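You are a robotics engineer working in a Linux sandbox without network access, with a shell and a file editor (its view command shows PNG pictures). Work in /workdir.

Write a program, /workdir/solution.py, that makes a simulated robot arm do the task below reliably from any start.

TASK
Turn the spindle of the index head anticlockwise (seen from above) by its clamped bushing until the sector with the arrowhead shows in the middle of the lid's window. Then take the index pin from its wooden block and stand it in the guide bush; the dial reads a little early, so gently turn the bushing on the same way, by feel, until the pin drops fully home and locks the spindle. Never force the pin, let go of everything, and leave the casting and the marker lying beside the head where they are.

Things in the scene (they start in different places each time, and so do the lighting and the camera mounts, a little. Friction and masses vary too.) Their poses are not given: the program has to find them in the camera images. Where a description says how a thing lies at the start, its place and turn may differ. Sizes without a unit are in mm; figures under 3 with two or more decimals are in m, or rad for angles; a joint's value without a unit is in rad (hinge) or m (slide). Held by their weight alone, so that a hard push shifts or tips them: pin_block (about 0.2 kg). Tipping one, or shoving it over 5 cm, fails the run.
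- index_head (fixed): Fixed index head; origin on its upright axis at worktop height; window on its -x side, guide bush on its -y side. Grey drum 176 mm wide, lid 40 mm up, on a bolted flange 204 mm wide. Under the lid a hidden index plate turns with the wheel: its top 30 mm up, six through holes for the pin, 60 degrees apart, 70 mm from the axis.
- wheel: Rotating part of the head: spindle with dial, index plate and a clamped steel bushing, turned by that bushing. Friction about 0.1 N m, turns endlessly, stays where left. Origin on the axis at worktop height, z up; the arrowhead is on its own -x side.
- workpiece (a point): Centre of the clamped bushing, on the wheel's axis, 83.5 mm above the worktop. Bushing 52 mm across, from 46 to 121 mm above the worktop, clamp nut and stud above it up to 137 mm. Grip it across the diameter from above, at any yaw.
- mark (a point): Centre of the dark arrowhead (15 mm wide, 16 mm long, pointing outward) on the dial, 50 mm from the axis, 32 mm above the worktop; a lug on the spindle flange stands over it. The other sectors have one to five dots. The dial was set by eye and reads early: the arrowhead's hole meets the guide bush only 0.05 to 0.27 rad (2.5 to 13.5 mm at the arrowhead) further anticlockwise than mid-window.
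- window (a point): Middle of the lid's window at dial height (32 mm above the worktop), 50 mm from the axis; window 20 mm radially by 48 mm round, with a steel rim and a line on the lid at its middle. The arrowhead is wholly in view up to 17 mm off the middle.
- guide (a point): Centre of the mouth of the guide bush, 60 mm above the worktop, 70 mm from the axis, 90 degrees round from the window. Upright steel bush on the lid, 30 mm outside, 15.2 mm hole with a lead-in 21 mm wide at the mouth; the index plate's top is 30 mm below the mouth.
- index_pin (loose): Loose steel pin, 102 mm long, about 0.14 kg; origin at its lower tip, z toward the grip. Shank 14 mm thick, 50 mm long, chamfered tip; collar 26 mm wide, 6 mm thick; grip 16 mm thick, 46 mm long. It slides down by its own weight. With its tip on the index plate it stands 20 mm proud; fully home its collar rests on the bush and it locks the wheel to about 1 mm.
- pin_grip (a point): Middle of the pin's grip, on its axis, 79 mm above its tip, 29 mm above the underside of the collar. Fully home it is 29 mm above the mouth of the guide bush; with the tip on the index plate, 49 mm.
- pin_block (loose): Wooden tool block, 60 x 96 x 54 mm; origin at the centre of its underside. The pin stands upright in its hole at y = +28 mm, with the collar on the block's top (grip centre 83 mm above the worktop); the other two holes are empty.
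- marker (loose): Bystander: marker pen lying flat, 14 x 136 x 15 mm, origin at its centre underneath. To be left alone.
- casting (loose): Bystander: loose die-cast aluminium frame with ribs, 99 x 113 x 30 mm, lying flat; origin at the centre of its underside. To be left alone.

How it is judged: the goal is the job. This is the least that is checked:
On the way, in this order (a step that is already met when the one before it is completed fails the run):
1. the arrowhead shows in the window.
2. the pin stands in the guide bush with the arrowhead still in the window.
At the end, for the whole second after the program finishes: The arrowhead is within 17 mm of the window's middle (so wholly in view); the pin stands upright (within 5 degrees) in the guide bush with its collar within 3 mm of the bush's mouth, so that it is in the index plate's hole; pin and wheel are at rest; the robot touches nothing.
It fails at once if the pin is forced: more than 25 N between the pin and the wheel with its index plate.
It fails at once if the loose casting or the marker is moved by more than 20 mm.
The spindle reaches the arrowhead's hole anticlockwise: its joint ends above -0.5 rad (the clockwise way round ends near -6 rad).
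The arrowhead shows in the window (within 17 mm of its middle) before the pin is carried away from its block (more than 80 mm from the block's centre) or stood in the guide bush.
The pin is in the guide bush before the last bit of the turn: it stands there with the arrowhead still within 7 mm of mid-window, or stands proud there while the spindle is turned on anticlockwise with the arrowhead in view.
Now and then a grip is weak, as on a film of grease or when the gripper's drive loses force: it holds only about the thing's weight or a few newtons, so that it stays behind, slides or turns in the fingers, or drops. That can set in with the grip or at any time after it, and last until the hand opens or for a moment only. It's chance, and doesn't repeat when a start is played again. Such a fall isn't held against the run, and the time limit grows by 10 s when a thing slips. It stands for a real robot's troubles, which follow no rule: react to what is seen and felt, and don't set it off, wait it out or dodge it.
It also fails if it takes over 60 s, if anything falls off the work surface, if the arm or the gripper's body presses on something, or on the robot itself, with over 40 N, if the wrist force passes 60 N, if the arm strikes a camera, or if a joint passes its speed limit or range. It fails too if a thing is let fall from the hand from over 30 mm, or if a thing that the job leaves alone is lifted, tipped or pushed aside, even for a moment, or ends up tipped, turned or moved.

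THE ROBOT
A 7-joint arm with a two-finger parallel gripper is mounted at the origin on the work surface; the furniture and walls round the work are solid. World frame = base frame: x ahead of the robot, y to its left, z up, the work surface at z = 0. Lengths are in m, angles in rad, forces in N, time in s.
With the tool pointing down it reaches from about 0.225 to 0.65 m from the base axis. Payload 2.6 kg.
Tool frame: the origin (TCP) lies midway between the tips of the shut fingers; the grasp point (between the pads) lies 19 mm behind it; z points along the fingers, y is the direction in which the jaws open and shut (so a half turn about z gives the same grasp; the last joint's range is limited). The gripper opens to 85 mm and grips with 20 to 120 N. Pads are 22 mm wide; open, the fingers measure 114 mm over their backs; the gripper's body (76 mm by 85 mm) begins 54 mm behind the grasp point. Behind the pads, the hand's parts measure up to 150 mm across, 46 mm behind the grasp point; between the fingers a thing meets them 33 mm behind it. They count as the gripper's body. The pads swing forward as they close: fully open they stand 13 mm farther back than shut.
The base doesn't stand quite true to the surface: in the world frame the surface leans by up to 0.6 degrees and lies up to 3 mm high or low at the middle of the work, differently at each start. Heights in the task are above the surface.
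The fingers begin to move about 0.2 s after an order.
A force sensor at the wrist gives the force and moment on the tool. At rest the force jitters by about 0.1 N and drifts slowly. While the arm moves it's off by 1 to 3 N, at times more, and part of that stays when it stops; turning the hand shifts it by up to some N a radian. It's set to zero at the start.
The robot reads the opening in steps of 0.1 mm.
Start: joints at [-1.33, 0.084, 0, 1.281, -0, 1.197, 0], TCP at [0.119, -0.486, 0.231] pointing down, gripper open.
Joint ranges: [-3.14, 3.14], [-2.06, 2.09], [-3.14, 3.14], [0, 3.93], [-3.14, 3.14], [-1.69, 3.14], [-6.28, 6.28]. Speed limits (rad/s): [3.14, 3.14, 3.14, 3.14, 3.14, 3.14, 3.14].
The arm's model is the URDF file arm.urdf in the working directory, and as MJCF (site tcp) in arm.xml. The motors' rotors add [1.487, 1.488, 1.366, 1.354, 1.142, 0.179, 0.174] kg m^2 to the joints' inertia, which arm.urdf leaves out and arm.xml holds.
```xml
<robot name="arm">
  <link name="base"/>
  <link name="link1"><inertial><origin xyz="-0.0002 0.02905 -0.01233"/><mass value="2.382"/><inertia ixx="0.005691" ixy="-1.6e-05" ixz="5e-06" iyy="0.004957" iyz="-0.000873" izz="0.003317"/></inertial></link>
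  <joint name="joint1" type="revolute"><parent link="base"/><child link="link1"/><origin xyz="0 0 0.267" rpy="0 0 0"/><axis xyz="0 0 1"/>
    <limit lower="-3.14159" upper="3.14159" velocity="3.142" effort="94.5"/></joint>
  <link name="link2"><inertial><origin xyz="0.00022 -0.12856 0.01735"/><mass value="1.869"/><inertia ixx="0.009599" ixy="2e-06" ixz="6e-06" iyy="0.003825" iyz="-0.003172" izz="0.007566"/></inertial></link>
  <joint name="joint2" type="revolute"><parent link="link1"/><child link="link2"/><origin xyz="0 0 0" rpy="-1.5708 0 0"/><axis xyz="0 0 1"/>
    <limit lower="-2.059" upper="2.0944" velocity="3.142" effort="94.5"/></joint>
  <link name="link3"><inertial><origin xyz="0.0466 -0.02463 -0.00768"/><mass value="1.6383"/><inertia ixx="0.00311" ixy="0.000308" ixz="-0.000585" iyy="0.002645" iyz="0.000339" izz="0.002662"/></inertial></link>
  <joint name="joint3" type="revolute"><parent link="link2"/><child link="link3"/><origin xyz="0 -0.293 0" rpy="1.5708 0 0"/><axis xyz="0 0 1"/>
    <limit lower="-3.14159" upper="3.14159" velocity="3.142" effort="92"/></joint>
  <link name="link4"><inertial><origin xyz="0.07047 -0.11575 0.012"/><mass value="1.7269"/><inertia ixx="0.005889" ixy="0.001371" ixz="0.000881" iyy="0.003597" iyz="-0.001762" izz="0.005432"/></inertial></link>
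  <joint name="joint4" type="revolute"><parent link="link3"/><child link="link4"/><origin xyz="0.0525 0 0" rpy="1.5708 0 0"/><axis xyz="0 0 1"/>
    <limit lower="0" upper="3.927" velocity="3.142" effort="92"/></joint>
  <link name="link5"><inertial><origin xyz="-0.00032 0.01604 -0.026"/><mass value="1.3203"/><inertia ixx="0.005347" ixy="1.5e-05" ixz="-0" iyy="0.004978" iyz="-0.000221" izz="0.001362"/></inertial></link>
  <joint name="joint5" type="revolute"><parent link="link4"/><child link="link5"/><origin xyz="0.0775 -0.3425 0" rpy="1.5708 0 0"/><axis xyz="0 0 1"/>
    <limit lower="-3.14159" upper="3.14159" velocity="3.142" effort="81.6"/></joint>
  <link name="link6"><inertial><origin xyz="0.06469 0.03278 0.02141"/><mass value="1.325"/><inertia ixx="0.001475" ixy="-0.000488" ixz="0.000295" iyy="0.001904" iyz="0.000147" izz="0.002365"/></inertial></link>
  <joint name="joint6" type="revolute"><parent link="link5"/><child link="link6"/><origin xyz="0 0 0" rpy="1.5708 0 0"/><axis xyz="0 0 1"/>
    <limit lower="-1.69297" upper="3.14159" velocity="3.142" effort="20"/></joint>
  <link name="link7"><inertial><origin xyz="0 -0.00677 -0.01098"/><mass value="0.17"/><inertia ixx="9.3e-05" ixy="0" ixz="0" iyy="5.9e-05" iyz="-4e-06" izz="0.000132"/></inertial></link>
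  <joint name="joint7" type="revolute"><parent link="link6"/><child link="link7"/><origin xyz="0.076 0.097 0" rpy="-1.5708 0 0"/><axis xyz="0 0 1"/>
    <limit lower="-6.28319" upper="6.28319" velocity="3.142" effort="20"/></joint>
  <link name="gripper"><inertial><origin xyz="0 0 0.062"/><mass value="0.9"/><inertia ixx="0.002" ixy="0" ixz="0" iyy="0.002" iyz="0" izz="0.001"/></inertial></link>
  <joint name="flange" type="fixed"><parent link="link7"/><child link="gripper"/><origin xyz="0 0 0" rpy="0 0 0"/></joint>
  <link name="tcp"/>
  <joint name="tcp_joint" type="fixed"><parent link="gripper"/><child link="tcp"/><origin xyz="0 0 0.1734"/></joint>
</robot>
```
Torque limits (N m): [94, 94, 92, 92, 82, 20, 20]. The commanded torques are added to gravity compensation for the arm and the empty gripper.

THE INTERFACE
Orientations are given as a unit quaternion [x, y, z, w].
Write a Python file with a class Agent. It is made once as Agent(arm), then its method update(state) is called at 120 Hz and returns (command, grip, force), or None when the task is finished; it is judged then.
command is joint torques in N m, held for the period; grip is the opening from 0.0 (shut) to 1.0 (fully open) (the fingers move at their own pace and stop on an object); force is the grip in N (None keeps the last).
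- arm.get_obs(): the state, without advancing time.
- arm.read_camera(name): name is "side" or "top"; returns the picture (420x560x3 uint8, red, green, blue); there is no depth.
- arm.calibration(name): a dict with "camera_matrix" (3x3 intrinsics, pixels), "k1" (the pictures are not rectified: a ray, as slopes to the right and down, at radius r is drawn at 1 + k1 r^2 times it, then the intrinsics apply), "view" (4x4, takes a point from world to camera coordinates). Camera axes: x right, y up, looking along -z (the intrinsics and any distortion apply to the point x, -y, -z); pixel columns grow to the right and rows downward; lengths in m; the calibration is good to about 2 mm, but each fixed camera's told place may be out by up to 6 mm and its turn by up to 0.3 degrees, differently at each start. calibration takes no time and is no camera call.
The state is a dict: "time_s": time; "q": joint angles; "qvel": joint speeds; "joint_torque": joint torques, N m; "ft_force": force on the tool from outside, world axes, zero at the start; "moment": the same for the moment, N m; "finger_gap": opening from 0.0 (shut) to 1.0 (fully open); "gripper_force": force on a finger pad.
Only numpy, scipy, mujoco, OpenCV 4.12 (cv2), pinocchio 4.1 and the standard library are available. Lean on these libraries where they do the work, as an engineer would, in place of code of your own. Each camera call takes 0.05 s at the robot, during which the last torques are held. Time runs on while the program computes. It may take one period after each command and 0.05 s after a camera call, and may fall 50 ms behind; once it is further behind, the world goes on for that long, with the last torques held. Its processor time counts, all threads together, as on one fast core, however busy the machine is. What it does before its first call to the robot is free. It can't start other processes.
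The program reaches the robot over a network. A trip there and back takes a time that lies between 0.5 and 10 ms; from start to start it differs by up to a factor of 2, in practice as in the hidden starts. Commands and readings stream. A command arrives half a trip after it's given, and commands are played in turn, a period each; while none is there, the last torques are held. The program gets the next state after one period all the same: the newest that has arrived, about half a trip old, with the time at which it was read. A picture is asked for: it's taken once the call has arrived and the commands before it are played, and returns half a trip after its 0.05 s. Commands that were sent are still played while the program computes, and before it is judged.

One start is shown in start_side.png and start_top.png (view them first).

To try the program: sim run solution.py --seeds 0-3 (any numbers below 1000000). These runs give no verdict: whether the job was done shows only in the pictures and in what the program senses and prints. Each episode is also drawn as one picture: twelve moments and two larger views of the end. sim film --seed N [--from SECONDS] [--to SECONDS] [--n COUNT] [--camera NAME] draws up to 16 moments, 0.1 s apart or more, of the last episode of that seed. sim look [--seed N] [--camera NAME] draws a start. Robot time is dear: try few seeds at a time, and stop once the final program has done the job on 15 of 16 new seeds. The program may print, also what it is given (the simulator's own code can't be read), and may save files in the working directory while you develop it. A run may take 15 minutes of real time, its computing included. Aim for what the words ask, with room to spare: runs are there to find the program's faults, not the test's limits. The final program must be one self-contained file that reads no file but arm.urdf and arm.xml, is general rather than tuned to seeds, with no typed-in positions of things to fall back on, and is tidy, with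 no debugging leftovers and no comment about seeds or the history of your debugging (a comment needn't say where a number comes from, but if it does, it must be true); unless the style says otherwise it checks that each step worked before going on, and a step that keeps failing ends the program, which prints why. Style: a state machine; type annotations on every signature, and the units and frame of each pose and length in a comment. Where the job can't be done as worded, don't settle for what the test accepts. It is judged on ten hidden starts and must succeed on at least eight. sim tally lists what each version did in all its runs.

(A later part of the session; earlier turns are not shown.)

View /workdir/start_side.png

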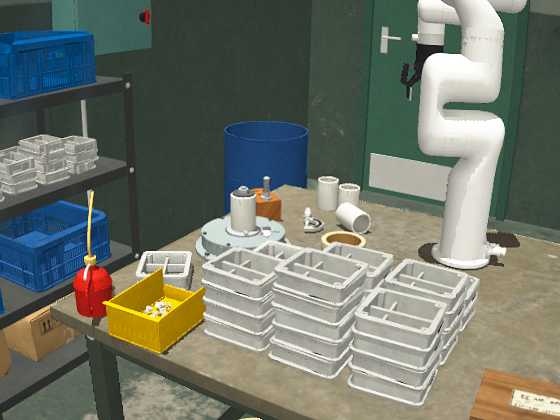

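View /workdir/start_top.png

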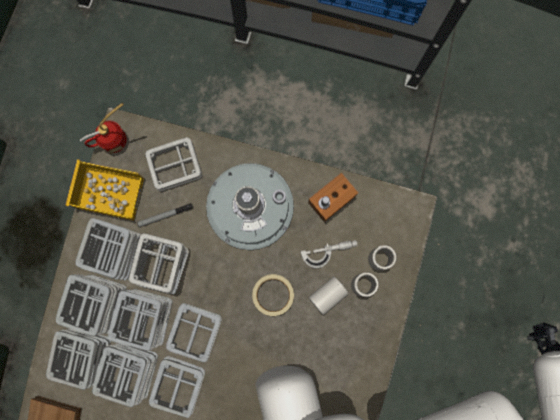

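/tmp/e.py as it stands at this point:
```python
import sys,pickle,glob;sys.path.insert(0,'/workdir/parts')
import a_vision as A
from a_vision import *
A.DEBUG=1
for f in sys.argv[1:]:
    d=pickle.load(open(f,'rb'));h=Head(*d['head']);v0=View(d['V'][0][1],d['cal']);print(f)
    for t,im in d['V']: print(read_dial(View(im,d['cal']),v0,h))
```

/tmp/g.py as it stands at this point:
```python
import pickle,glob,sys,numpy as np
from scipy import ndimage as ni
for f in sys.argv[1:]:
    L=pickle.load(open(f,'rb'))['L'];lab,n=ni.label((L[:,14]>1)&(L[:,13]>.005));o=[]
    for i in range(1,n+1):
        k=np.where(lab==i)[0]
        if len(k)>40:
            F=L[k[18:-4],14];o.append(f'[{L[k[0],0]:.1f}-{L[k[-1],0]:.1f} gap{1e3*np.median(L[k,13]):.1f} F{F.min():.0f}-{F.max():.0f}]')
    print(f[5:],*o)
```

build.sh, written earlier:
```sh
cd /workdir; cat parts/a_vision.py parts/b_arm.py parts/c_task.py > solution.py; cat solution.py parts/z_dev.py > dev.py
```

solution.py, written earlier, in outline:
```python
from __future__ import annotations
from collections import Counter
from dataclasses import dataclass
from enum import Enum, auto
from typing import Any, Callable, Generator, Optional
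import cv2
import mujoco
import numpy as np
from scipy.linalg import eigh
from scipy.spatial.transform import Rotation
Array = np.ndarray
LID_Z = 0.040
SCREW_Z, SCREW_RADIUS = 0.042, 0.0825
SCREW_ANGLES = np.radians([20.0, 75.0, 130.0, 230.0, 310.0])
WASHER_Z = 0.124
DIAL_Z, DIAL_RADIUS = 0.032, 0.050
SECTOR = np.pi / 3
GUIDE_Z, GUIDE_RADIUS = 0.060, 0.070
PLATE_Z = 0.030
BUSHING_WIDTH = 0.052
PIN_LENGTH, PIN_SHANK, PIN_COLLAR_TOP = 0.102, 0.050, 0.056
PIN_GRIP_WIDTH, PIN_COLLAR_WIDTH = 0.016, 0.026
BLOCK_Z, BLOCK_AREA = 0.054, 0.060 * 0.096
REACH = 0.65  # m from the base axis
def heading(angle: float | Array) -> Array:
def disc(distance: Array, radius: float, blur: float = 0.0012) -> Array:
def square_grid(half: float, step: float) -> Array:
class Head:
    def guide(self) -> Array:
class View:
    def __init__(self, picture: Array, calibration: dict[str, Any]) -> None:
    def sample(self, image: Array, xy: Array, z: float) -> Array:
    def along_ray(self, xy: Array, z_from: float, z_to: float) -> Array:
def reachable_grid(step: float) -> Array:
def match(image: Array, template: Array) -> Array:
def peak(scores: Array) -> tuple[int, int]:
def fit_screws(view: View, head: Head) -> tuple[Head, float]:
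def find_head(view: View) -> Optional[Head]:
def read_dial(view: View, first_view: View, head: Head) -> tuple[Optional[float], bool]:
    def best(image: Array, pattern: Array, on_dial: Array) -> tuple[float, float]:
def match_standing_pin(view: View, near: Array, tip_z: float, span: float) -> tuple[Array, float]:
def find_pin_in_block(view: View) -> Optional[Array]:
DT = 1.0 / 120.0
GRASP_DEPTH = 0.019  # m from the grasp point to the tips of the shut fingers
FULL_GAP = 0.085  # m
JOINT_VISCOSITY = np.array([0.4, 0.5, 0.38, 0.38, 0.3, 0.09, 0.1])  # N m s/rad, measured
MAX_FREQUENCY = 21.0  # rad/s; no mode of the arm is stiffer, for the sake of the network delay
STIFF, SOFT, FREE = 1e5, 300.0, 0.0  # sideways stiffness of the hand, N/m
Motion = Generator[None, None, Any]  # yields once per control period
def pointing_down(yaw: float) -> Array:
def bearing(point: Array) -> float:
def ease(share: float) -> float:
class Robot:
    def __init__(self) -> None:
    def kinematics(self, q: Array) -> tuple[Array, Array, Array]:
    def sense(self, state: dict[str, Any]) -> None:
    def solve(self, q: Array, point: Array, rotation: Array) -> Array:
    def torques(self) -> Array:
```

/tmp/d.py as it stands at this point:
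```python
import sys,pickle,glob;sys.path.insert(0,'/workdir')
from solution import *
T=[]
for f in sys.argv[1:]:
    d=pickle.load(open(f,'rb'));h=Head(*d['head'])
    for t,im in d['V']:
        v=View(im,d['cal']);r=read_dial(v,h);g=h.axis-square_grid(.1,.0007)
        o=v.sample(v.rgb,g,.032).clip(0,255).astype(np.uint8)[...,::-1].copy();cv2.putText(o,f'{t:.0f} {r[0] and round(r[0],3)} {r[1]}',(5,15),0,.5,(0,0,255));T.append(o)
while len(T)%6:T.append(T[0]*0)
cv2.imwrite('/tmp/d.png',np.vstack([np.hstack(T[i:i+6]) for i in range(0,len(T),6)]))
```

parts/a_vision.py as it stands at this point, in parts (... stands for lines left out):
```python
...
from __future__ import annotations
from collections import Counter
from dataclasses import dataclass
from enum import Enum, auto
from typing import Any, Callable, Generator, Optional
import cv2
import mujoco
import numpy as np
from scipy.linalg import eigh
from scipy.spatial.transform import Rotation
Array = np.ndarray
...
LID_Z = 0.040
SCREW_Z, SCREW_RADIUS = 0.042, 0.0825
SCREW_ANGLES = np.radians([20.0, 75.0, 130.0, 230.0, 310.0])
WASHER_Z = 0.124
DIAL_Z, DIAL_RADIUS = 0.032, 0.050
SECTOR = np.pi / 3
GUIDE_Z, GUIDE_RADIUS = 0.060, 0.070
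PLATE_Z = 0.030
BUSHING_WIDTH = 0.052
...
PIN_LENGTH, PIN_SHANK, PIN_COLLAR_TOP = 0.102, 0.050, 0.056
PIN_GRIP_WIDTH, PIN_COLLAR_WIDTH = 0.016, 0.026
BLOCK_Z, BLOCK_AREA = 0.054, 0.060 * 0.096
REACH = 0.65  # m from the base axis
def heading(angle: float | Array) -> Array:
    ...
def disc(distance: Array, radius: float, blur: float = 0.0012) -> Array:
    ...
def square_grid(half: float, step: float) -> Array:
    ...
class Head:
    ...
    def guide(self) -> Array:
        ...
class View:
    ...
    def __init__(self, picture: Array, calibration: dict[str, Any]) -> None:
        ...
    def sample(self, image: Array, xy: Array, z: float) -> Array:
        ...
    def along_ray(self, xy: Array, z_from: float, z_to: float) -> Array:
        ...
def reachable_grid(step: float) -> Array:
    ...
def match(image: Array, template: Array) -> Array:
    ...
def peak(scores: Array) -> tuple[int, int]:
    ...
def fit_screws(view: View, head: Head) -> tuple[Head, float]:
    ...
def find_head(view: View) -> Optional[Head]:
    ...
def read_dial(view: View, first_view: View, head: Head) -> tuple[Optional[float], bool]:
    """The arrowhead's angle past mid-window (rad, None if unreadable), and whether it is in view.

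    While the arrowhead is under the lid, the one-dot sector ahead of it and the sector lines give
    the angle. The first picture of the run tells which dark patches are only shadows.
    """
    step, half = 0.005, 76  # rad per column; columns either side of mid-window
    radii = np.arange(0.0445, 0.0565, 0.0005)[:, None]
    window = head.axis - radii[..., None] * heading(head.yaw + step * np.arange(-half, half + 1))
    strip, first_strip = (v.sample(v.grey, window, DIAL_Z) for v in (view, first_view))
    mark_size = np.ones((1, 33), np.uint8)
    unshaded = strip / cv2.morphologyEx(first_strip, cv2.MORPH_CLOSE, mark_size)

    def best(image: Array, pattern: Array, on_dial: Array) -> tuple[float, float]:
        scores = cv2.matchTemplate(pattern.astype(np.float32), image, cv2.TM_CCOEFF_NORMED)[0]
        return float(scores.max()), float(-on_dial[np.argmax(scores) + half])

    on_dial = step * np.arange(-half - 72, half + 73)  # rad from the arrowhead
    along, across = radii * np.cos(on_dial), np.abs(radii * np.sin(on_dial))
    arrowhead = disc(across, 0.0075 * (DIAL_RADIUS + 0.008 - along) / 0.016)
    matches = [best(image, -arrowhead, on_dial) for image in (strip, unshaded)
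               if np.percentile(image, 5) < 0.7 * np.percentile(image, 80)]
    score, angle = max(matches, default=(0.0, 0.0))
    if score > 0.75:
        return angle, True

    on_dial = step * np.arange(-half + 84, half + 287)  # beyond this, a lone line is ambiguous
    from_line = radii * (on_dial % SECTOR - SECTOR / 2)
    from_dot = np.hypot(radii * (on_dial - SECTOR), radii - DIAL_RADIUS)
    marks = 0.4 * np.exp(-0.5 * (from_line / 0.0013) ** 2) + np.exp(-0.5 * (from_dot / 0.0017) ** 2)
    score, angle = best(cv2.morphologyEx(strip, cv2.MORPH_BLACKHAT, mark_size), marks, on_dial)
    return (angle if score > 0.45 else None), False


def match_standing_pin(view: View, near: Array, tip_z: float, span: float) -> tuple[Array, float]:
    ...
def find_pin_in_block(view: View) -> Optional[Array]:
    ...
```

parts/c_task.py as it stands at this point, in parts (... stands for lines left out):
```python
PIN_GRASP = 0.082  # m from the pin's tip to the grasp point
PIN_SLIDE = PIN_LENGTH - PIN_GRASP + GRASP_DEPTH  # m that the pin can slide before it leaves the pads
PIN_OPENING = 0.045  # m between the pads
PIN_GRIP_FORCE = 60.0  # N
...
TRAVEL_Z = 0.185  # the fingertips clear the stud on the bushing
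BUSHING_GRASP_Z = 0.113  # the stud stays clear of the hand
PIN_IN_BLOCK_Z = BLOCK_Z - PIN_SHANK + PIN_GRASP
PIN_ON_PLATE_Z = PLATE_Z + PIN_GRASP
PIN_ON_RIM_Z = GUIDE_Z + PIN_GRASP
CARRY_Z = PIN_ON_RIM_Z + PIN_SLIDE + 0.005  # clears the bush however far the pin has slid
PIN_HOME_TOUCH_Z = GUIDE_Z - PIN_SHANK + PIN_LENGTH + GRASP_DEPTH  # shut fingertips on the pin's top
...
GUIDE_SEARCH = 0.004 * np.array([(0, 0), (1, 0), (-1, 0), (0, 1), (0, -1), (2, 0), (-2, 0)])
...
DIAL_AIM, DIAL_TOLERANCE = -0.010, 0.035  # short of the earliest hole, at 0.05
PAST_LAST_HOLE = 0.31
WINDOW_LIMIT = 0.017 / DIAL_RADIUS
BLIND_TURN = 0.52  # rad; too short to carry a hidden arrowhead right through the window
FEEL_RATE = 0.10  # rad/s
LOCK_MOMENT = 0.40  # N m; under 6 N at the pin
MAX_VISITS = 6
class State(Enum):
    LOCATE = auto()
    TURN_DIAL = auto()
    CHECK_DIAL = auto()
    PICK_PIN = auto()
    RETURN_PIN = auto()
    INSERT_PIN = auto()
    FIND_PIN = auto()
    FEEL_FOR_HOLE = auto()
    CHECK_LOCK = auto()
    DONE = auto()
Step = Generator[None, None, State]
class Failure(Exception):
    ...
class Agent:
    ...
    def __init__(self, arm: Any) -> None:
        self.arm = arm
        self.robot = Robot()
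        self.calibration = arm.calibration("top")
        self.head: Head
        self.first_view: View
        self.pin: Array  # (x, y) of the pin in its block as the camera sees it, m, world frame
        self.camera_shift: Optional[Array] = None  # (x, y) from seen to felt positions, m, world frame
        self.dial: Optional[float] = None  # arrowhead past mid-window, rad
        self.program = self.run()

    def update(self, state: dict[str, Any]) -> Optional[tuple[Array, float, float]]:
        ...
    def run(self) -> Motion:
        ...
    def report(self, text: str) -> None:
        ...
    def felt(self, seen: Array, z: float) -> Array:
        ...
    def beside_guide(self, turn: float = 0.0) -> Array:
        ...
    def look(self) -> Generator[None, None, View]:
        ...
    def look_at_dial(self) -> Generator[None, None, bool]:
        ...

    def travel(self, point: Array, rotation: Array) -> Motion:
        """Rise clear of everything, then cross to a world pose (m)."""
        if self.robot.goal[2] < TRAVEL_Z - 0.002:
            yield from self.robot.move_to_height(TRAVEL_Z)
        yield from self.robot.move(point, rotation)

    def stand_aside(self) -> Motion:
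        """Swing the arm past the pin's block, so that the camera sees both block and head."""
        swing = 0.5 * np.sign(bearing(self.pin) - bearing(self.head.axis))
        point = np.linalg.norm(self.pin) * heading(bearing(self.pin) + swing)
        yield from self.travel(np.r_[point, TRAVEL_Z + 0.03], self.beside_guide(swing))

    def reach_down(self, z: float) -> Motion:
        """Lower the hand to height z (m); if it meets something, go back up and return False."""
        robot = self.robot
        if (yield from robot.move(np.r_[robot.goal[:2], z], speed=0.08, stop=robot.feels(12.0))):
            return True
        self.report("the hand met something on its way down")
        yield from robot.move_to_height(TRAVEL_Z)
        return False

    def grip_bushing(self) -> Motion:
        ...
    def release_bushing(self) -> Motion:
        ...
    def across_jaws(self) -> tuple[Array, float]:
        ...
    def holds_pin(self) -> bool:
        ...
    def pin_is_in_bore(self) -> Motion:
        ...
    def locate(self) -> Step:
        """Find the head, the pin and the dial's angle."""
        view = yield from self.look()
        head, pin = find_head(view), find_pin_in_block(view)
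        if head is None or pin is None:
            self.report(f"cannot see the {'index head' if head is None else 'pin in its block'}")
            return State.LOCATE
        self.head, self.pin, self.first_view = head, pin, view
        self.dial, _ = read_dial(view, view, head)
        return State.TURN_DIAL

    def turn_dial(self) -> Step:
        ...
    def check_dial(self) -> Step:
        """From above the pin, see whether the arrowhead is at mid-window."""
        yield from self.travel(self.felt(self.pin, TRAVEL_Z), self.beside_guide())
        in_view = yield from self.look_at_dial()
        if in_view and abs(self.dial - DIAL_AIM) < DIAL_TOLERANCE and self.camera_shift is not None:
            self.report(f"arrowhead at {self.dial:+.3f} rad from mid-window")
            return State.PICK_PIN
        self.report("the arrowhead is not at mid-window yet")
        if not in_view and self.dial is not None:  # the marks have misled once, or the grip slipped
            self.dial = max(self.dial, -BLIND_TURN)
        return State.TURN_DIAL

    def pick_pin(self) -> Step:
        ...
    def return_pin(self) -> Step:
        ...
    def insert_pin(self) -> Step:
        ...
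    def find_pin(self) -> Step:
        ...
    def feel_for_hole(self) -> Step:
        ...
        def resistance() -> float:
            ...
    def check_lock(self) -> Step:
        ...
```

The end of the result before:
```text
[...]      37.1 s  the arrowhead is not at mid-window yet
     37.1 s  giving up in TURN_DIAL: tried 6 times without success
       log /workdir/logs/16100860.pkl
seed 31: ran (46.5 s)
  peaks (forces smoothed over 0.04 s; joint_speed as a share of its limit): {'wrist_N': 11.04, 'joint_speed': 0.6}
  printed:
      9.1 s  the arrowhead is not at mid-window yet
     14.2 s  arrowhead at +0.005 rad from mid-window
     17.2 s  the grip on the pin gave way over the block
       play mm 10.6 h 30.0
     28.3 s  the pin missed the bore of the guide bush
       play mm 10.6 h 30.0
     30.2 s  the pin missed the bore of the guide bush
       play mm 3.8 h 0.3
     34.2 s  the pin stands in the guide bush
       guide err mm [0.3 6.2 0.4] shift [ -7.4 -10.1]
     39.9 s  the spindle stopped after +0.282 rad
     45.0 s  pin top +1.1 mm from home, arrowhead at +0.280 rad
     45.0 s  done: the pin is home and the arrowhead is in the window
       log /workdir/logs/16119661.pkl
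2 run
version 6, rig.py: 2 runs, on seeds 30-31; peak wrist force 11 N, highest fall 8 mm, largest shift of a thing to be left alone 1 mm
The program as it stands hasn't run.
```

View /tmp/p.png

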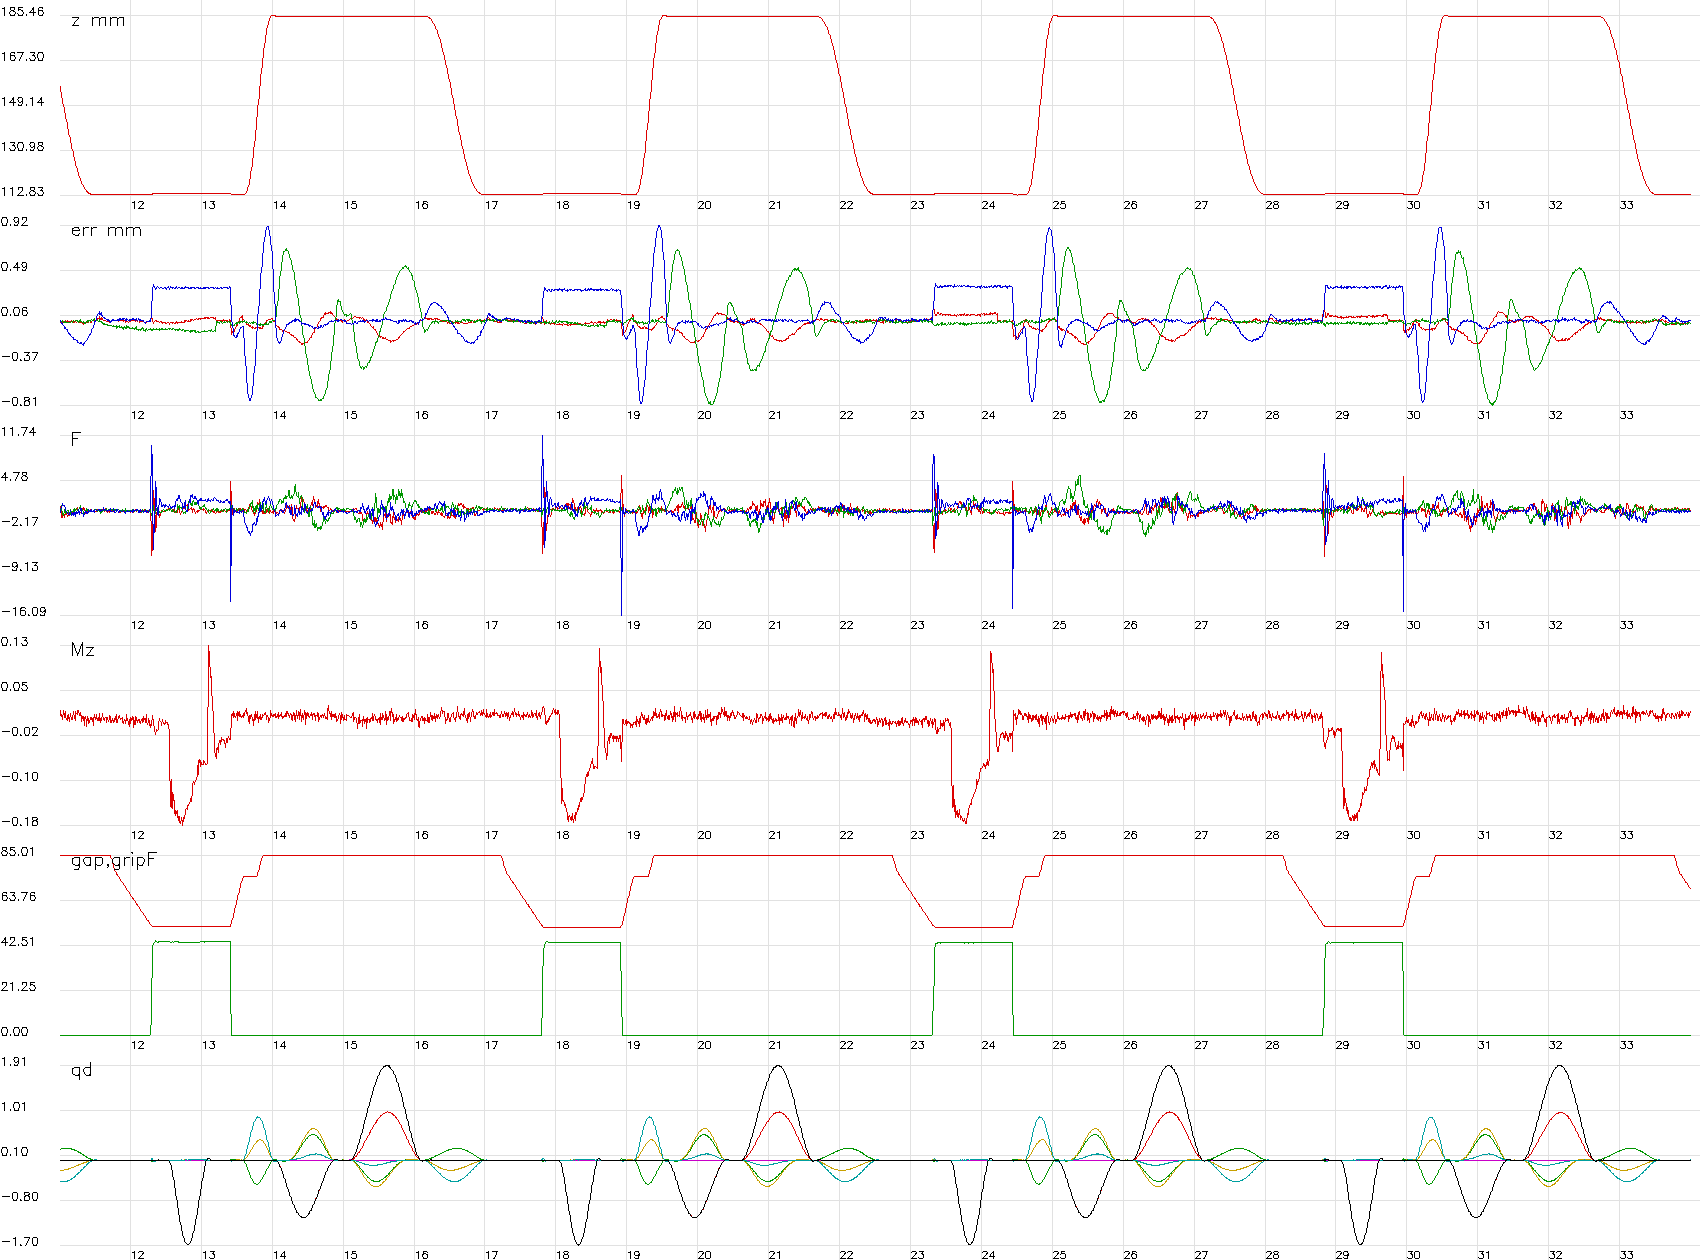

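```bash
cd /workdir; sed -i 's/r=read_dial(v,h)/r=read_dial(v,View(d["V"][0][1],d["cal"]),h)/' /tmp/d.py; python /tmp/d.py logs/* old/15865518.pkl
```

View /tmp/d.png

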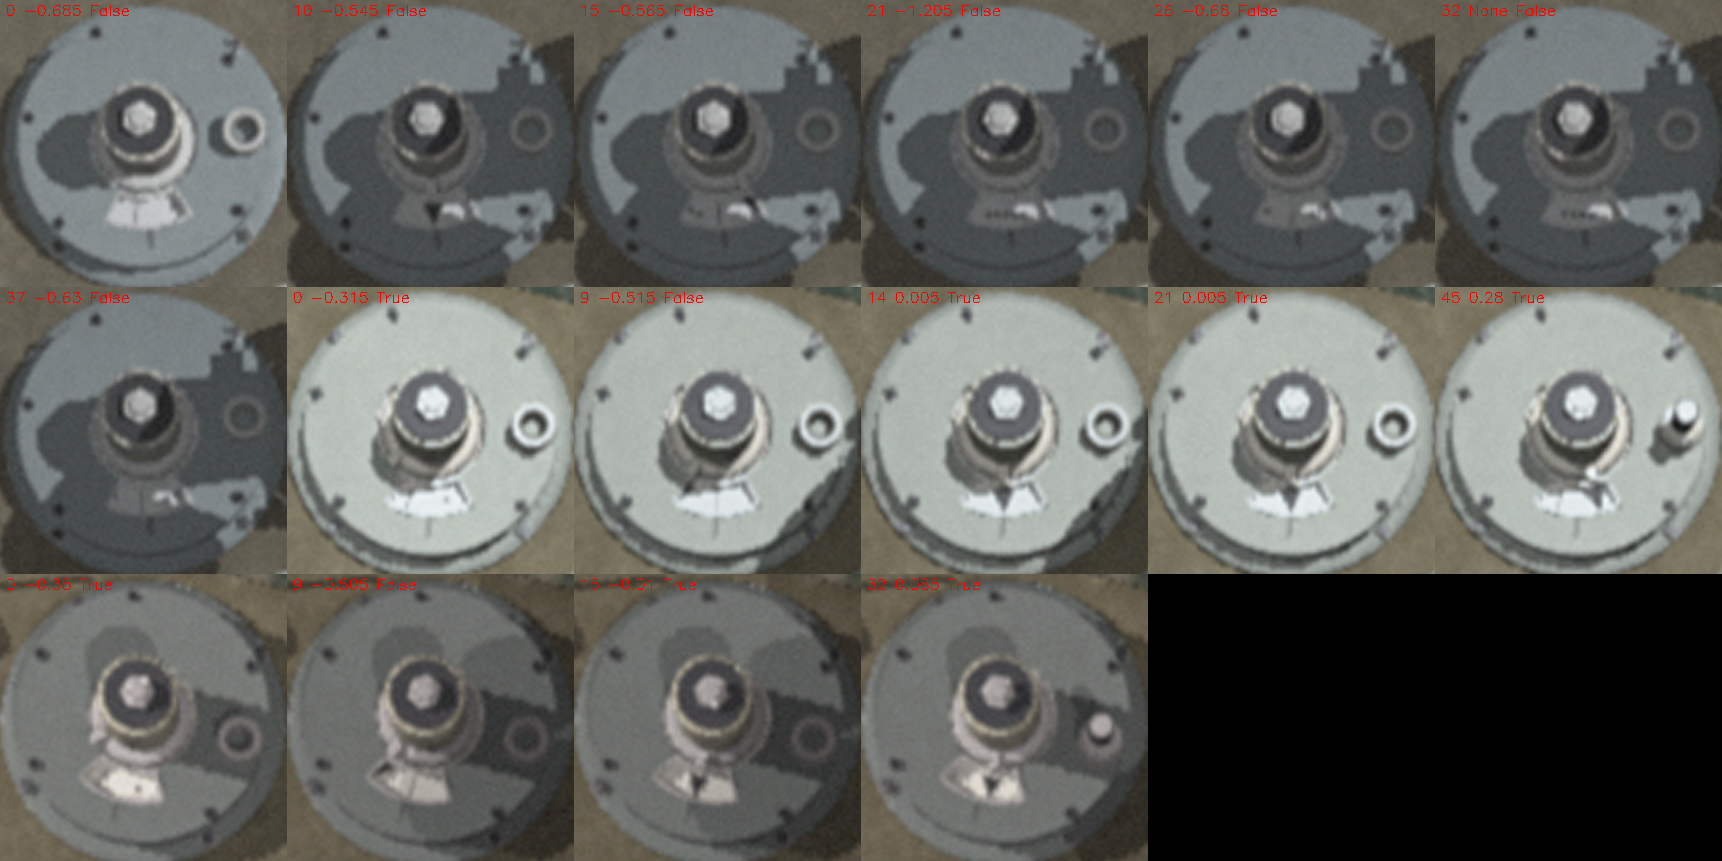

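```bash
cd /workdir; cat > /tmp/s.py <<'E'
import sys,pickle,glob;sys.path.insert(0,'/workdir')
from solution import *
step, half = 0.005, 76
radii = np.arange(0.0445, 0.0565, 0.0005)[:, None]
on_dial = step * np.arange(-half - 72, half + 73)
along, across = radii * np.cos(on_dial), np.abs(radii * np.sin(on_dial))
arrow = -disc(across, 0.0075 * (DIAL_RADIUS + 0.008 - along) / 0.016).astype(np.float32)
def best(im):
    s=cv2.matchTemplate(arrow,im.astype(np.float32),cv2.TM_CCOEFF_NORMED)[0];return f'{s.max():.2f}@{-on_dial[np.argmax(s)+half]:+.3f}/{np.percentile(im,4)/np.percentile(im,80):.2f}'
for f in sorted(glob.glob('old/*')+glob.glob('logs/*')):
    d=pickle.load(open(f,'rb'));h=Head(*d['head']);w=h.axis-radii[...,None]*heading(h.yaw+step*np.arange(-half,half+1));print(f)
    for i,(t,im) in enumerate(d['V']):
        v=View(im,d['cal']);s=v.sample(v.grey,w,DIAL_Z)
        if i==0: s0=s;ref=cv2.morphologyEx(s,cv2.MORPH_CLOSE,np.ones((1,33),np.uint8))
        u=s/ref
        print('  ',i,*[best(x) for x in(s,np.minimum(s,np.percentile(s,50)),np.minimum(s,np.percentile(s,25)),u,np.minimum(u,np.percentile(u,50)))],sep='  ')
E
python /tmp/s.py
```

```text
logs/16100860.pkl
    0  0.49@+0.360/0.80  0.52@+0.360/0.81  0.53@+0.360/0.83  0.55@+0.360/0.82  0.55@+0.360/0.82
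    1  0.72@-0.030/0.30  0.97@-0.030/0.41  0.95@-0.025/0.46  0.72@-0.030/0.30  0.97@-0.025/0.41
    2  0.37@-0.060/0.59  0.45@-0.045/0.82  0.42@-0.045/0.85  0.37@-0.055/0.59  0.45@-0.040/0.81
    3  0.35@-0.105/0.56  0.26@-0.095/0.79  0.21@-0.095/0.87  0.33@-0.090/0.57  0.26@-0.080/0.79
    4  0.36@-0.065/0.68  0.50@-0.055/0.88  0.45@-0.060/0.91  0.36@-0.060/0.68  0.49@-0.050/0.87
    5  0.38@-0.085/0.55  0.38@-0.070/0.79  0.33@-0.065/0.86  0.37@-0.075/0.57  0.38@-0.065/0.80
    6  0.40@-0.085/0.69  0.65@-0.085/0.88  0.63@-0.085/0.90  0.39@-0.080/0.70  0.61@-0.080/0.88
logs/16119661.pkl
    0  0.77@-0.315/0.63  0.76@-0.315/0.64  0.74@-0.360/0.66  0.34@-0.295/0.89  0.34@-0.295/0.90
    1  0.70@-0.360/0.69  0.71@-0.360/0.70  0.72@-0.360/0.71  0.38@+0.010/0.93  0.38@+0.010/0.94
    2  0.87@+0.005/0.43  0.88@+0.005/0.44  0.86@+0.005/0.58  0.98@+0.005/0.43  0.98@+0.005/0.43
    3  0.88@+0.005/0.44  0.88@+0.005/0.44  0.86@+0.005/0.58  0.98@+0.005/0.43  0.98@+0.005/0.44
    4  0.87@+0.280/0.45  0.88@+0.280/0.46  0.89@+0.285/0.61  0.98@+0.280/0.45  0.98@+0.280/0.45
old/15355318.pkl
    0  0.52@+0.360/0.90  0.53@+0.360/0.91  0.53@+0.360/0.92  0.40@-0.165/0.92  0.39@-0.165/0.92
    1  0.98@-0.010/0.37  0.98@-0.010/0.37  0.97@-0.010/0.44  0.98@-0.010/0.37  0.98@-0.010/0.38
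    2  0.98@+0.075/0.37  0.98@+0.075/0.37  0.97@+0.075/0.43  0.98@+0.075/0.37  0.98@+0.075/0.38
old/15356627.pkl
    0  0.59@-0.105/0.87  0.58@-0.110/0.88  0.57@-0.110/0.89  0.57@-0.110/0.88  0.57@-0.110/0.88
    1  0.98@-0.000/0.42  0.99@-0.000/0.43  0.96@-0.000/0.49  0.98@-0.000/0.42  0.99@-0.000/0.43
    2  0.96@+0.200/0.41  0.97@+0.200/0.42  0.96@+0.200/0.51  0.96@+0.200/0.41  0.97@+0.200/0.43
old/15429318.pkl
    0  0.36@-0.360/0.82  0.38@-0.360/0.83  0.39@-0.360/0.85  0.49@-0.360/0.83  0.49@-0.360/0.84
    1  0.96@-0.010/0.42  0.97@-0.010/0.43  0.96@-0.010/0.52  0.97@-0.010/0.42  0.97@-0.010/0.43
    2  0.97@+0.115/0.42  0.97@+0.115/0.43  0.96@+0.115/0.51  0.98@+0.115/0.43  0.98@+0.115/0.44
old/15432705.pkl
    0  0.39@+0.170/0.87  0.39@+0.170/0.87  0.37@+0.170/0.89  0.44@+0.170/0.89  0.44@+0.170/0.90
    1  0.99@-0.010/0.43  0.99@-0.010/0.43  0.97@-0.010/0.50  0.99@-0.010/0.43  0.99@-0.010/0.43
    2  0.97@+0.200/0.43  0.97@+0.200/0.43  0.97@+0.200/0.51  0.98@+0.200/0.43  0.98@+0.200/0.44
old/15435649.pkl
    0  0.42@+0.175/0.87  0.41@+0.175/0.87  0.40@+0.175/0.88  0.54@+0.175/0.89  0.55@+0.175/0.89
    1  0.98@-0.015/0.41  0.98@-0.015/0.41  0.96@-0.015/0.46  0.98@-0.015/0.41  0.98@-0.015/0.41
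    2  0.98@+0.210/0.41  0.98@+0.210/0.41  0.97@+0.210/0.47  0.98@+0.210/0.41  0.98@+0.210/0.41
old/15447163.pkl
    0  0.46@-0.295/0.83  0.46@-0.295/0.84  0.45@-0.295/0.85  0.43@-0.295/0.84  0.43@-0.295/0.84
    1  0.98@-0.030/0.36  0.98@-0.030/0.36  0.97@-0.030/0.44  0.98@-0.025/0.36  0.98@-0.025/0.36
    2  0.98@-0.030/0.37  0.99@-0.030/0.37  0.97@-0.030/0.44  0.98@-0.025/0.37  0.99@-0.025/0.37
    3  0.96@+0.195/0.37  0.96@+0.195/0.38  0.95@+0.195/0.45  0.96@+0.195/0.37  0.96@+0.195/0.38
old/15471581.pkl
    0  0.52@+0.015/0.85  0.51@+0.015/0.86  0.48@+0.015/0.87  0.48@+0.015/0.86  0.48@+0.015/0.86
    1  0.99@-0.010/0.44  0.99@-0.010/0.45  0.98@-0.010/0.53  0.98@-0.010/0.45  0.99@-0.010/0.46
    2  0.98@+0.155/0.46  0.98@+0.155/0.47  0.97@+0.155/0.55  0.98@+0.155/0.46  0.98@+0.155/0.46
old/15473641.pkl
    0  0.53@-0.115/0.87  0.54@-0.115/0.88  0.53@-0.115/0.89  0.47@-0.115/0.88  0.47@-0.115/0.89
    1  0.98@-0.005/0.38  0.98@-0.005/0.39  0.97@-0.005/0.48  0.98@-0.000/0.39  0.98@-0.000/0.39
    2  0.98@+0.095/0.39  0.98@+0.095/0.39  0.98@+0.095/0.48  0.98@+0.095/0.38  0.98@+0.095/0.39
old/15478351.pkl
    0  0.68@-0.100/0.92  0.67@-0.100/0.92  0.66@-0.100/0.93  0.64@-0.100/0.92  0.65@-0.100/0.92
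    1  0.99@-0.015/0.41  0.99@-0.015/0.42  0.97@-0.015/0.48  0.99@-0.015/0.42  0.99@-0.015/0.42
    2  0.97@+0.215/0.41  0.97@+0.215/0.41  0.97@+0.215/0.50  0.97@+0.215/0.41  0.97@+0.215/0.41
old/15488871.pkl
    0  0.37@-0.235/0.62  0.33@+0.220/0.68  0.32@-0.215/0.87  0.40@+0.265/0.86  0.40@+0.265/0.87
    1  0.82@-0.005/0.25  0.85@-0.005/0.28  0.85@-0.005/0.39  0.96@-0.000/0.36  0.97@-0.000/0.37
    2  0.82@+0.085/0.26  0.85@+0.085/0.29  0.84@+0.080/0.40  0.97@+0.085/0.37  0.97@+0.085/0.38
old/15514366.pkl
    0  0.54@+0.100/0.91  0.56@+0.100/0.91  0.56@+0.100/0.92  0.57@+0.100/0.91  0.57@+0.100/0.91
    1  0.98@-0.015/0.42  0.98@-0.015/0.42  0.97@-0.015/0.48  0.98@-0.015/0.42  0.98@-0.015/0.42
    2  0.98@+0.265/0.44  0.98@+0.265/0.45  0.97@+0.265/0.49  0.98@+0.265/0.44  0.98@+0.265/0.45
old/15521652.pkl
    0  0.61@-0.065/0.91  0.61@-0.065/0.92  0.60@-0.065/0.92  0.59@-0.065/0.92  0.59@-0.065/0.93
    1  0.99@-0.015/0.41  0.99@-0.015/0.42  0.97@-0.015/0.47  0.99@-0.015/0.41  0.99@-0.015/0.42
    2  0.98@+0.235/0.41  0.98@+0.235/0.41  0.97@+0.235/0.46  0.98@+0.235/0.40  0.98@+0.235/0.41
old/15527093.pkl
    0  0.63@-0.360/0.64  0.64@-0.360/0.66  0.68@-0.360/0.74  0.44@-0.360/0.87  0.44@-0.360/0.87
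    1  0.63@-0.360/0.65  0.63@-0.360/0.67  0.64@-0.360/0.77  0.30@+0.285/0.79  0.38@-0.360/0.80
    2  0.86@-0.240/0.38  0.91@-0.240/0.43  0.92@-0.245/0.57  0.93@-0.225/0.40  0.94@-0.225/0.42
    3  0.83@+0.010/0.36  0.86@+0.010/0.40  0.87@+0.010/0.55  0.89@+0.005/0.38  0.93@+0.005/0.40
    4  0.83@+0.080/0.35  0.85@+0.080/0.39  0.86@+0.080/0.53  0.87@+0.075/0.39  0.91@+0.075/0.41
old/15582054.pkl
    0  0.70@+0.190/0.79  0.69@+0.190/0.81  0.58@+0.190/0.85  0.60@+0.190/0.83  0.59@+0.190/0.84
    1  0.72@+0.020/0.82  0.73@+0.020/0.84  0.67@+0.015/0.91  0.72@+0.005/0.84  0.72@+0.005/0.86
    2  0.97@-0.015/0.37  0.98@-0.015/0.38  0.97@-0.015/0.44  0.98@-0.015/0.38  0.99@-0.020/0.39
    3  0.97@-0.015/0.38  0.98@-0.015/0.39  0.97@-0.015/0.45  0.98@-0.020/0.39  0.99@-0.020/0.40
    4  0.97@-0.015/0.38  0.98@-0.015/0.39  0.96@-0.015/0.44  0.98@-0.015/0.39  0.99@-0.015/0.40
    5  0.98@+0.085/0.39  0.98@+0.085/0.40  0.96@+0.085/0.45  0.98@+0.085/0.41  0.98@+0.085/0.42
old/15863991.pkl
    0  0.03@+0.020/0.63  0.02@+0.025/0.65  0.01@+0.255/0.72  0.20@+0.015/0.82  0.20@+0.015/0.83
    1  0.81@-0.025/0.41  0.83@-0.025/0.45  0.84@-0.025/0.63  0.94@-0.025/0.42  0.95@-0.025/0.43
    2  0.93@+0.280/0.46  0.93@+0.280/0.47  0.92@+0.285/0.52  0.80@+0.280/0.44  0.92@+0.280/0.46
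old/15865518.pkl
    0  0.77@-0.350/0.61  0.79@-0.355/0.62  0.82@-0.360/0.71  0.50@+0.205/0.83  0.50@+0.205/0.83
    1  0.62@-0.360/0.74  0.67@-0.360/0.76  0.68@-0.360/0.82  0.57@+0.015/0.74  0.71@+0.015/0.84
    2  0.91@-0.010/0.35  0.95@-0.010/0.37  0.95@-0.010/0.46  0.92@-0.010/0.30  0.98@-0.010/0.35
    3  0.83@+0.085/0.36  0.88@+0.085/0.42  0.87@+0.085/0.54  0.97@+0.085/0.36  0.98@+0.085/0.37
old/15871471.pkl
    0  0.57@+0.030/0.92  0.57@+0.030/0.92  0.57@+0.030/0.93  0.56@+0.030/0.93  0.56@+0.030/0.93
    1  0.99@-0.015/0.43  0.99@-0.015/0.44  0.97@-0.015/0.50  0.99@-0.015/0.43  0.99@-0.015/0.44
    2  0.99@-0.015/0.45  0.99@-0.015/0.45  0.97@-0.015/0.51  0.99@-0.015/0.45  0.99@-0.015/0.45
    3  0.99@+0.070/0.44  0.99@+0.070/0.45  0.98@+0.070/0.51  0.99@+0.070/0.44  0.99@+0.070/0.45
old/15875597.pkl
    0  0.45@-0.350/0.84  0.43@-0.350/0.85  0.35@-0.360/0.88  0.39@+0.195/0.88  0.39@+0.195/0.89
    1  0.98@-0.015/0.42  0.98@-0.015/0.43  0.98@-0.015/0.51  0.98@-0.015/0.42  0.99@-0.015/0.43
    2  0.98@-0.015/0.43  0.99@-0.015/0.43  0.98@-0.015/0.52  0.99@-0.015/0.43  0.99@-0.015/0.44
    3  0.98@+0.075/0.43  0.98@+0.075/0.44  0.97@+0.070/0.51  0.98@+0.070/0.43  0.99@+0.070/0.43
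old/15911488.pkl
    0  0.11@+0.120/0.76  0.09@+0.125/0.80  0.04@+0.125/0.88  0.61@+0.125/0.88  0.63@+0.125/0.89
    1  0.88@-0.015/0.43  0.93@-0.015/0.48  0.92@-0.020/0.56  0.96@-0.020/0.43  0.97@-0.015/0.45
    2  0.87@+0.255/0.44  0.95@+0.255/0.51  0.94@+0.255/0.57  0.93@+0.255/0.43  0.94@+0.255/0.45
old/15912850.pkl
    0  0.37@-0.155/0.85  0.36@-0.155/0.86  0.34@-0.155/0.87  0.46@-0.155/0.86  0.46@-0.155/0.87
    1  0.98@-0.010/0.39  0.98@-0.010/0.40  0.97@-0.010/0.48  0.98@-0.010/0.39  0.98@-0.010/0.40
    2  0.97@+0.160/0.42  0.98@+0.160/0.42  0.97@+0.160/0.49  0.97@+0.160/0.42  0.98@+0.160/0.42
old/15915719.pkl
    0  0.54@+0.125/0.82  0.53@+0.125/0.83  0.46@+0.125/0.87  0.56@+0.125/0.87  0.56@+0.125/0.87
    1  0.98@-0.000/0.42  0.98@-0.000/0.42  0.97@-0.000/0.50  0.98@-0.000/0.42  0.98@-0.000/0.43
    2  0.98@-0.000/0.43  0.98@-0.000/0.43  0.97@-0.000/0.50  0.98@-0.000/0.43  0.99@-0.000/0.43
    3  0.96@+0.165/0.44  0.96@+0.165/0.45  0.95@+0.165/0.53  0.97@+0.165/0.45  0.97@+0.165/0.46
old/15917819.pkl
    0  0.71@-0.040/0.86  0.70@-0.040/0.87  0.67@-0.040/0.88  0.58@-0.040/0.87  0.59@-0.040/0.87
    1  0.99@-0.010/0.39  0.99@-0.010/0.39  0.97@-0.010/0.46  0.99@-0.010/0.40  0.99@-0.010/0.40
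    2  0.98@+0.125/0.38  0.98@+0.125/0.39  0.97@+0.125/0.48  0.98@+0.125/0.39  0.98@+0.125/0.39
```

```bash
cd /workdir; python - <<'E'
p='parts/a_vision.py';s=open(p).read()
s=s.replace('''mark_size)

    def best''','''mark_size)
    unshaded = np.minimum(unshaded, np.median(unshaded))  # hides lit patches amid the arm's shadow

    def best''')
a=s.index("    matches = [best(");b=s.index("        return angle, True")
s=s[:a]+'''    score, angle = best(unshaded, -arrowhead, on_dial)
    if score > 0.8 and np.percentile(unshaded, 4) < 0.68 * unshaded.max():
'''+s[b:]
open(p,'w').write(s)
p='parts/c_task.py';s=open(p).read()
a=s.index("    def stand_aside");b=s.index("    def reach_down")
s=s[:a]+'''    def stand_aside(self) -> Motion:
        """Go back to the start pose, where the arm neither hides the work nor casts new shadows."""
        yield from self.travel(*self.start_pose)

'''+s[b:]
s=s.replace('''        self.first_view: View
''','''        self.first_view: View
        self.start_pose: tuple[Array, Array]  # grasp point (m) and tool orientation, world frame
''')
s=s.replace('''self.first_view = head, pin, view
''','''self.first_view = head, pin, view
        self.start_pose = self.robot.goal.copy(), self.robot.goal_rotation.copy()
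''')
s=s.replace('''"""From above the pin, see whether the arrowhead is at mid-window."""''','''"""See whether the arrowhead is at mid-window: from above the pin, else from well aside."""''')
s=s.replace('''        in_view = yield from self.look_at_dial()
''','''        in_view = yield from self.look_at_dial()
        if not in_view:
            yield from self.stand_aside()
            in_view = yield from self.look_at_dial()
''')
s=s.replace("< 0.0045","< 0.0055")
open(p,'w').write(s)
E
sh build.sh; python /tmp/e.py old/* logs/* | grep -v pkl | tr '\n' ' ' | sed 's/000000000[0-9]*//g'; echo; mv logs/* old/; sim run dev.py --seeds 30,40-46 | grep -v drawn; sim tally | tail -2;python /tmp/g.py logs/*
```

```text
(-0.685, False) (-0.01, True) (0.075, True) (-1.16, False) (-0.0, True) (0.2, True) (-0.895, False) (-0.01, True) (0.115, True) (-0.88, False) (-0.01, True) (0.2, True) (-1.4, False) (-0.015, True) (0.21, True) (-1.345, False) (-0.025, True) (-0.025, True) (0.195, True) (-0.51, False) (-0.01, True) (0.155, True) (-1.17, False) (-0.0, True) (0.095, True) (-0.62, False) (-0.015, True) (0.215, True) (-0.78, False) (-0.0, True) (0.085, True) (-0.95, False) (-0.015, True) (0.265, True) (-1.115, False) (-0.015, True) (0.235, True) (None, False) (None, False) (-0.225, True) (0.005, True) (0.075, True) (-1.38, False) (-1.045, False) (-0.02, True) (-0.02, True) (-0.015, True) (0.085, True) (-1.035, False) (-0.025, True) (0.28, True) (-0.855, False) (-0.505, False) (-0.01, True) (0.085, True) (-1.02, False) (-0.015, True) (-0.015, True) (0.07, True) (-0.85, False) (-0.015, True) (-0.015, True) (0.07, True) (-0.42, False) (-0.015, True) (0.255, True) (-0.675, False) (-0.01, True) (0.16, True) (-0.92, False) (-0.0, True) (-0.0, True) (0.165, True) (-0.56, False) (-0.01, True) (0.125, True) (-0.685, False) (-0.025, True) (-0.565, False) (-1.205, False) (-0.68, False) (None, False) (-0.63, False) (-0.81, False) (-0.515, False) (0.005, True) (0.005, True) (0.28, True) 
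seed 30: ran (30.07 s)
  peaks (forces smoothed over 0.04 s; joint_speed as a share of its limit): {'wrist_N': 10.99, 'joint_speed': 0.61}
  printed:
      9.5 s  arrowhead at -0.025 rad from mid-window
       play mm 3.9 h -1.1
     18.3 s  the pin stands in the guide bush
       guide err mm [-0.1  0.2 -1.1] shift [6.1 3.2]
     22.6 s  the spindle stopped after +0.138 rad
     28.5 s  pin top -0.7 mm from home, arrowhead at +0.100 rad
     28.5 s  done: the pin is home and the arrowhead is in the window
       log /workdir/logs/16224389.pkl
seed 40: ran (29.95 s)
  peaks (forces smoothed over 0.04 s; joint_speed as a share of its limit): {'wrist_N': 15.24, 'joint_speed': 0.68}
  printed:
      9.7 s  arrowhead at -0.025 rad from mid-window
       play mm 3.6 h -0.6
     18.4 s  the pin stands in the guide bush
       guide err mm [-0.1  1.2 -0.6] shift [9.  7.3]
     22.3 s  the spindle stopped after +0.103 rad
     28.4 s  pin top +1.4 mm from home, arrowhead at +0.080 rad
     28.4 s  done: the pin is home and the arrowhead is in the window
       log /workdir/logs/16225647.pkl
seed 41: ran (30.93 s)
  peaks (forces smoothed over 0.04 s; joint_speed as a share of its limit): {'wrist_N': 9.42, 'joint_speed': 0.6}
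  printed:
      9.6 s  arrowhead at -0.010 rad from mid-window
       play mm 3.7 h -1.6
     18.3 s  the pin stands in the guide bush
       guide err mm [-0.5  0.1 -1.6] shift [ 4.8 -1. ]
     23.5 s  the spindle stopped after +0.228 rad
     29.4 s  pin top +2.0 mm from home, arrowhead at +0.210 rad
     29.4 s  done: the pin is home and the arrowhead is in the window
       log /workdir/logs/16229956.pkl
seed 42: ran (30.26 s)
  peaks (forces smoothed over 0.04 s; joint_speed as a share of its limit): {'wrist_N': 8.34, 'joint_speed': 0.59}
  printed:
     10.2 s  arrowhead at -0.025 rad from mid-window
       play mm 3.8 h 1.1
     19.0 s  the pin stands in the guide bush
       guide err mm [-0.1 -0.6  1.1] shift [-1.6  2.7]
     22.9 s  the spindle stopped after +0.111 rad
     28.7 s  pin top +2.3 mm from home, arrowhead at +0.080 rad
     28.7 s  done: the pin is home and the arrowhead is in the window
       log /workdir/logs/16229683.pkl
seed 43: ran (31.13 s)
  peaks (forces smoothed over 0.04 s; joint_speed as a share of its limit): {'wrist_N': 7.86, 'joint_speed': 0.6}
  printed:
      9.7 s  arrowhead at -0.005 rad from mid-window
       play mm 3.5 h -0.5
     18.4 s  the pin stands in the guide bush
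       guide err mm [-0.1 -1.6 -0.5] shift [ 0.1 -2.9]
     23.9 s  the spindle stopped after +0.259 rad
     29.6 s  pin top +2.8 mm from home, arrowhead at +0.245 rad
     29.6 s  done: the pin is home and the arrowhead is in the window
       log /workdir/logs/16261683.pkl
seed 44: ran (30.57 s)
  peaks (forces smoothed over 0.04 s; joint_speed as a share of its limit): {'wrist_N': 9.4, 'joint_speed': 0.59}
  printed:
     10.2 s  arrowhead at -0.000 rad from mid-window
       play mm 3.6 h -1.8
     19.1 s  the pin stands in the guide bush
       guide err mm [-0.8  0.2 -1.8] shift [-5.2  0.1]
     23.1 s  the spindle stopped after +0.105 rad
     29.0 s  pin top -1.0 mm from home, arrowhead at +0.095 rad
     29.0 s  done: the pin is home and the arrowhead is in the window
       log /workdir/logs/16265638.pkl
seed 45: ran (42.65 s)
  peaks (forces smoothed over 0.04 s; joint_speed as a share of its limit): {'wrist_N': 10.06, 'joint_speed': 0.69}
  printed:
     10.9 s  the arrowhead is not at mid-window yet
     17.4 s  the arrowhead is not at mid-window yet
     22.4 s  arrowhead at -0.010 rad from mid-window
       play mm 3.7 h -0.1
     31.1 s  the pin stands in the guide bush
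       guide err mm [-0.6  0.2 -0.1] shift [-5.5  5.2]
     35.3 s  the spindle stopped after +0.131 rad
     41.1 s  pin top +2.0 mm from home, arrowhead at +0.105 rad
     41.1 s  done: the pin is home and the arrowhead is in the window
       log /workdir/logs/16279227.pkl
seed 46: ran (30.91 s)
  peaks (forces smoothed over 0.04 s; joint_speed as a share of its limit): {'wrist_N': 8.58, 'joint_speed': 0.59}
  printed:
      9.2 s  arrowhead at -0.020 rad from mid-window
       play mm 3.8 h -0.4
     17.7 s  the pin stands in the guide bush
       guide err mm [-0.6  0.4 -0.4] shift [-1.7  4.6]
     23.5 s  the spindle stopped after +0.296 rad
     29.4 s  pin top -0.1 mm from home, arrowhead at +0.270 rad
     29.4 s  done: the pin is home and the arrowhead is in the window
       log /workdir/logs/16267780.pkl
8 run
version 7, dev.py: 8 runs, on seeds 30,40-46; peak wrist force 15 N, highest fall 9 mm, largest shift of a thing to be left alone 0 mm
The program as it stands hasn't run.
16224389.pkl [3.5-4.2 gap51.0 F2-43] [6.6-7.9 gap51.1 F29-43] [11.7-18.1 gap14.5 F58-60] [21.0-22.9 gap50.9 F43-43]
16225647.pkl [3.3-4.2 gap52.1 F2-42] [6.7-8.1 gap51.1 F43-43] [11.8-18.2 gap14.5 F58-60] [21.1-22.7 gap50.9 F44-44]
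16229683.pkl [3.7-4.2 gap51.1 F44-44] [6.6-8.6 gap51.2 F43-43] [12.4-18.8 gap14.5 F58-60] [21.6-23.2 gap51.0 F43-43]
16229956.pkl [3.8-4.2 gap51.1 F43-43] [6.6-8.0 gap51.1 F2-43] [11.7-18.1 gap14.5 F58-60] [21.0-23.8 gap50.9 F43-43]
16261683.pkl [3.6-4.1 gap51.1 F43-43] [6.5-8.0 gap51.1 F43-43] [11.8-18.2 gap14.5 F58-60] [21.1-24.2 gap51.0 F43-43]
16265638.pkl [3.5-4.2 gap51.0 F3-43] [6.6-8.5 gap51.1 F43-43] [12.4-18.9 gap14.5 F58-60] [21.8-23.4 gap50.7 F43-43]
16267780.pkl [3.6-4.1 gap51.0 F43-43] [6.5-7.8 gap51.1 F43-44] [11.3-17.5 gap14.5 F58-60] [20.3-23.8 gap50.9 F43-43]
16279227.pkl [3.7-4.2 gap51.1 F43-43] [6.5-7.8 gap51.0 F3-43] [14.7-15.8 gap51.1 F43-43] [20.0-20.8 gap51.1 F44-44] [24.6-30.9 gap14.5 F58-60] [33.7-35.6 gap50.9 F43-43]
```

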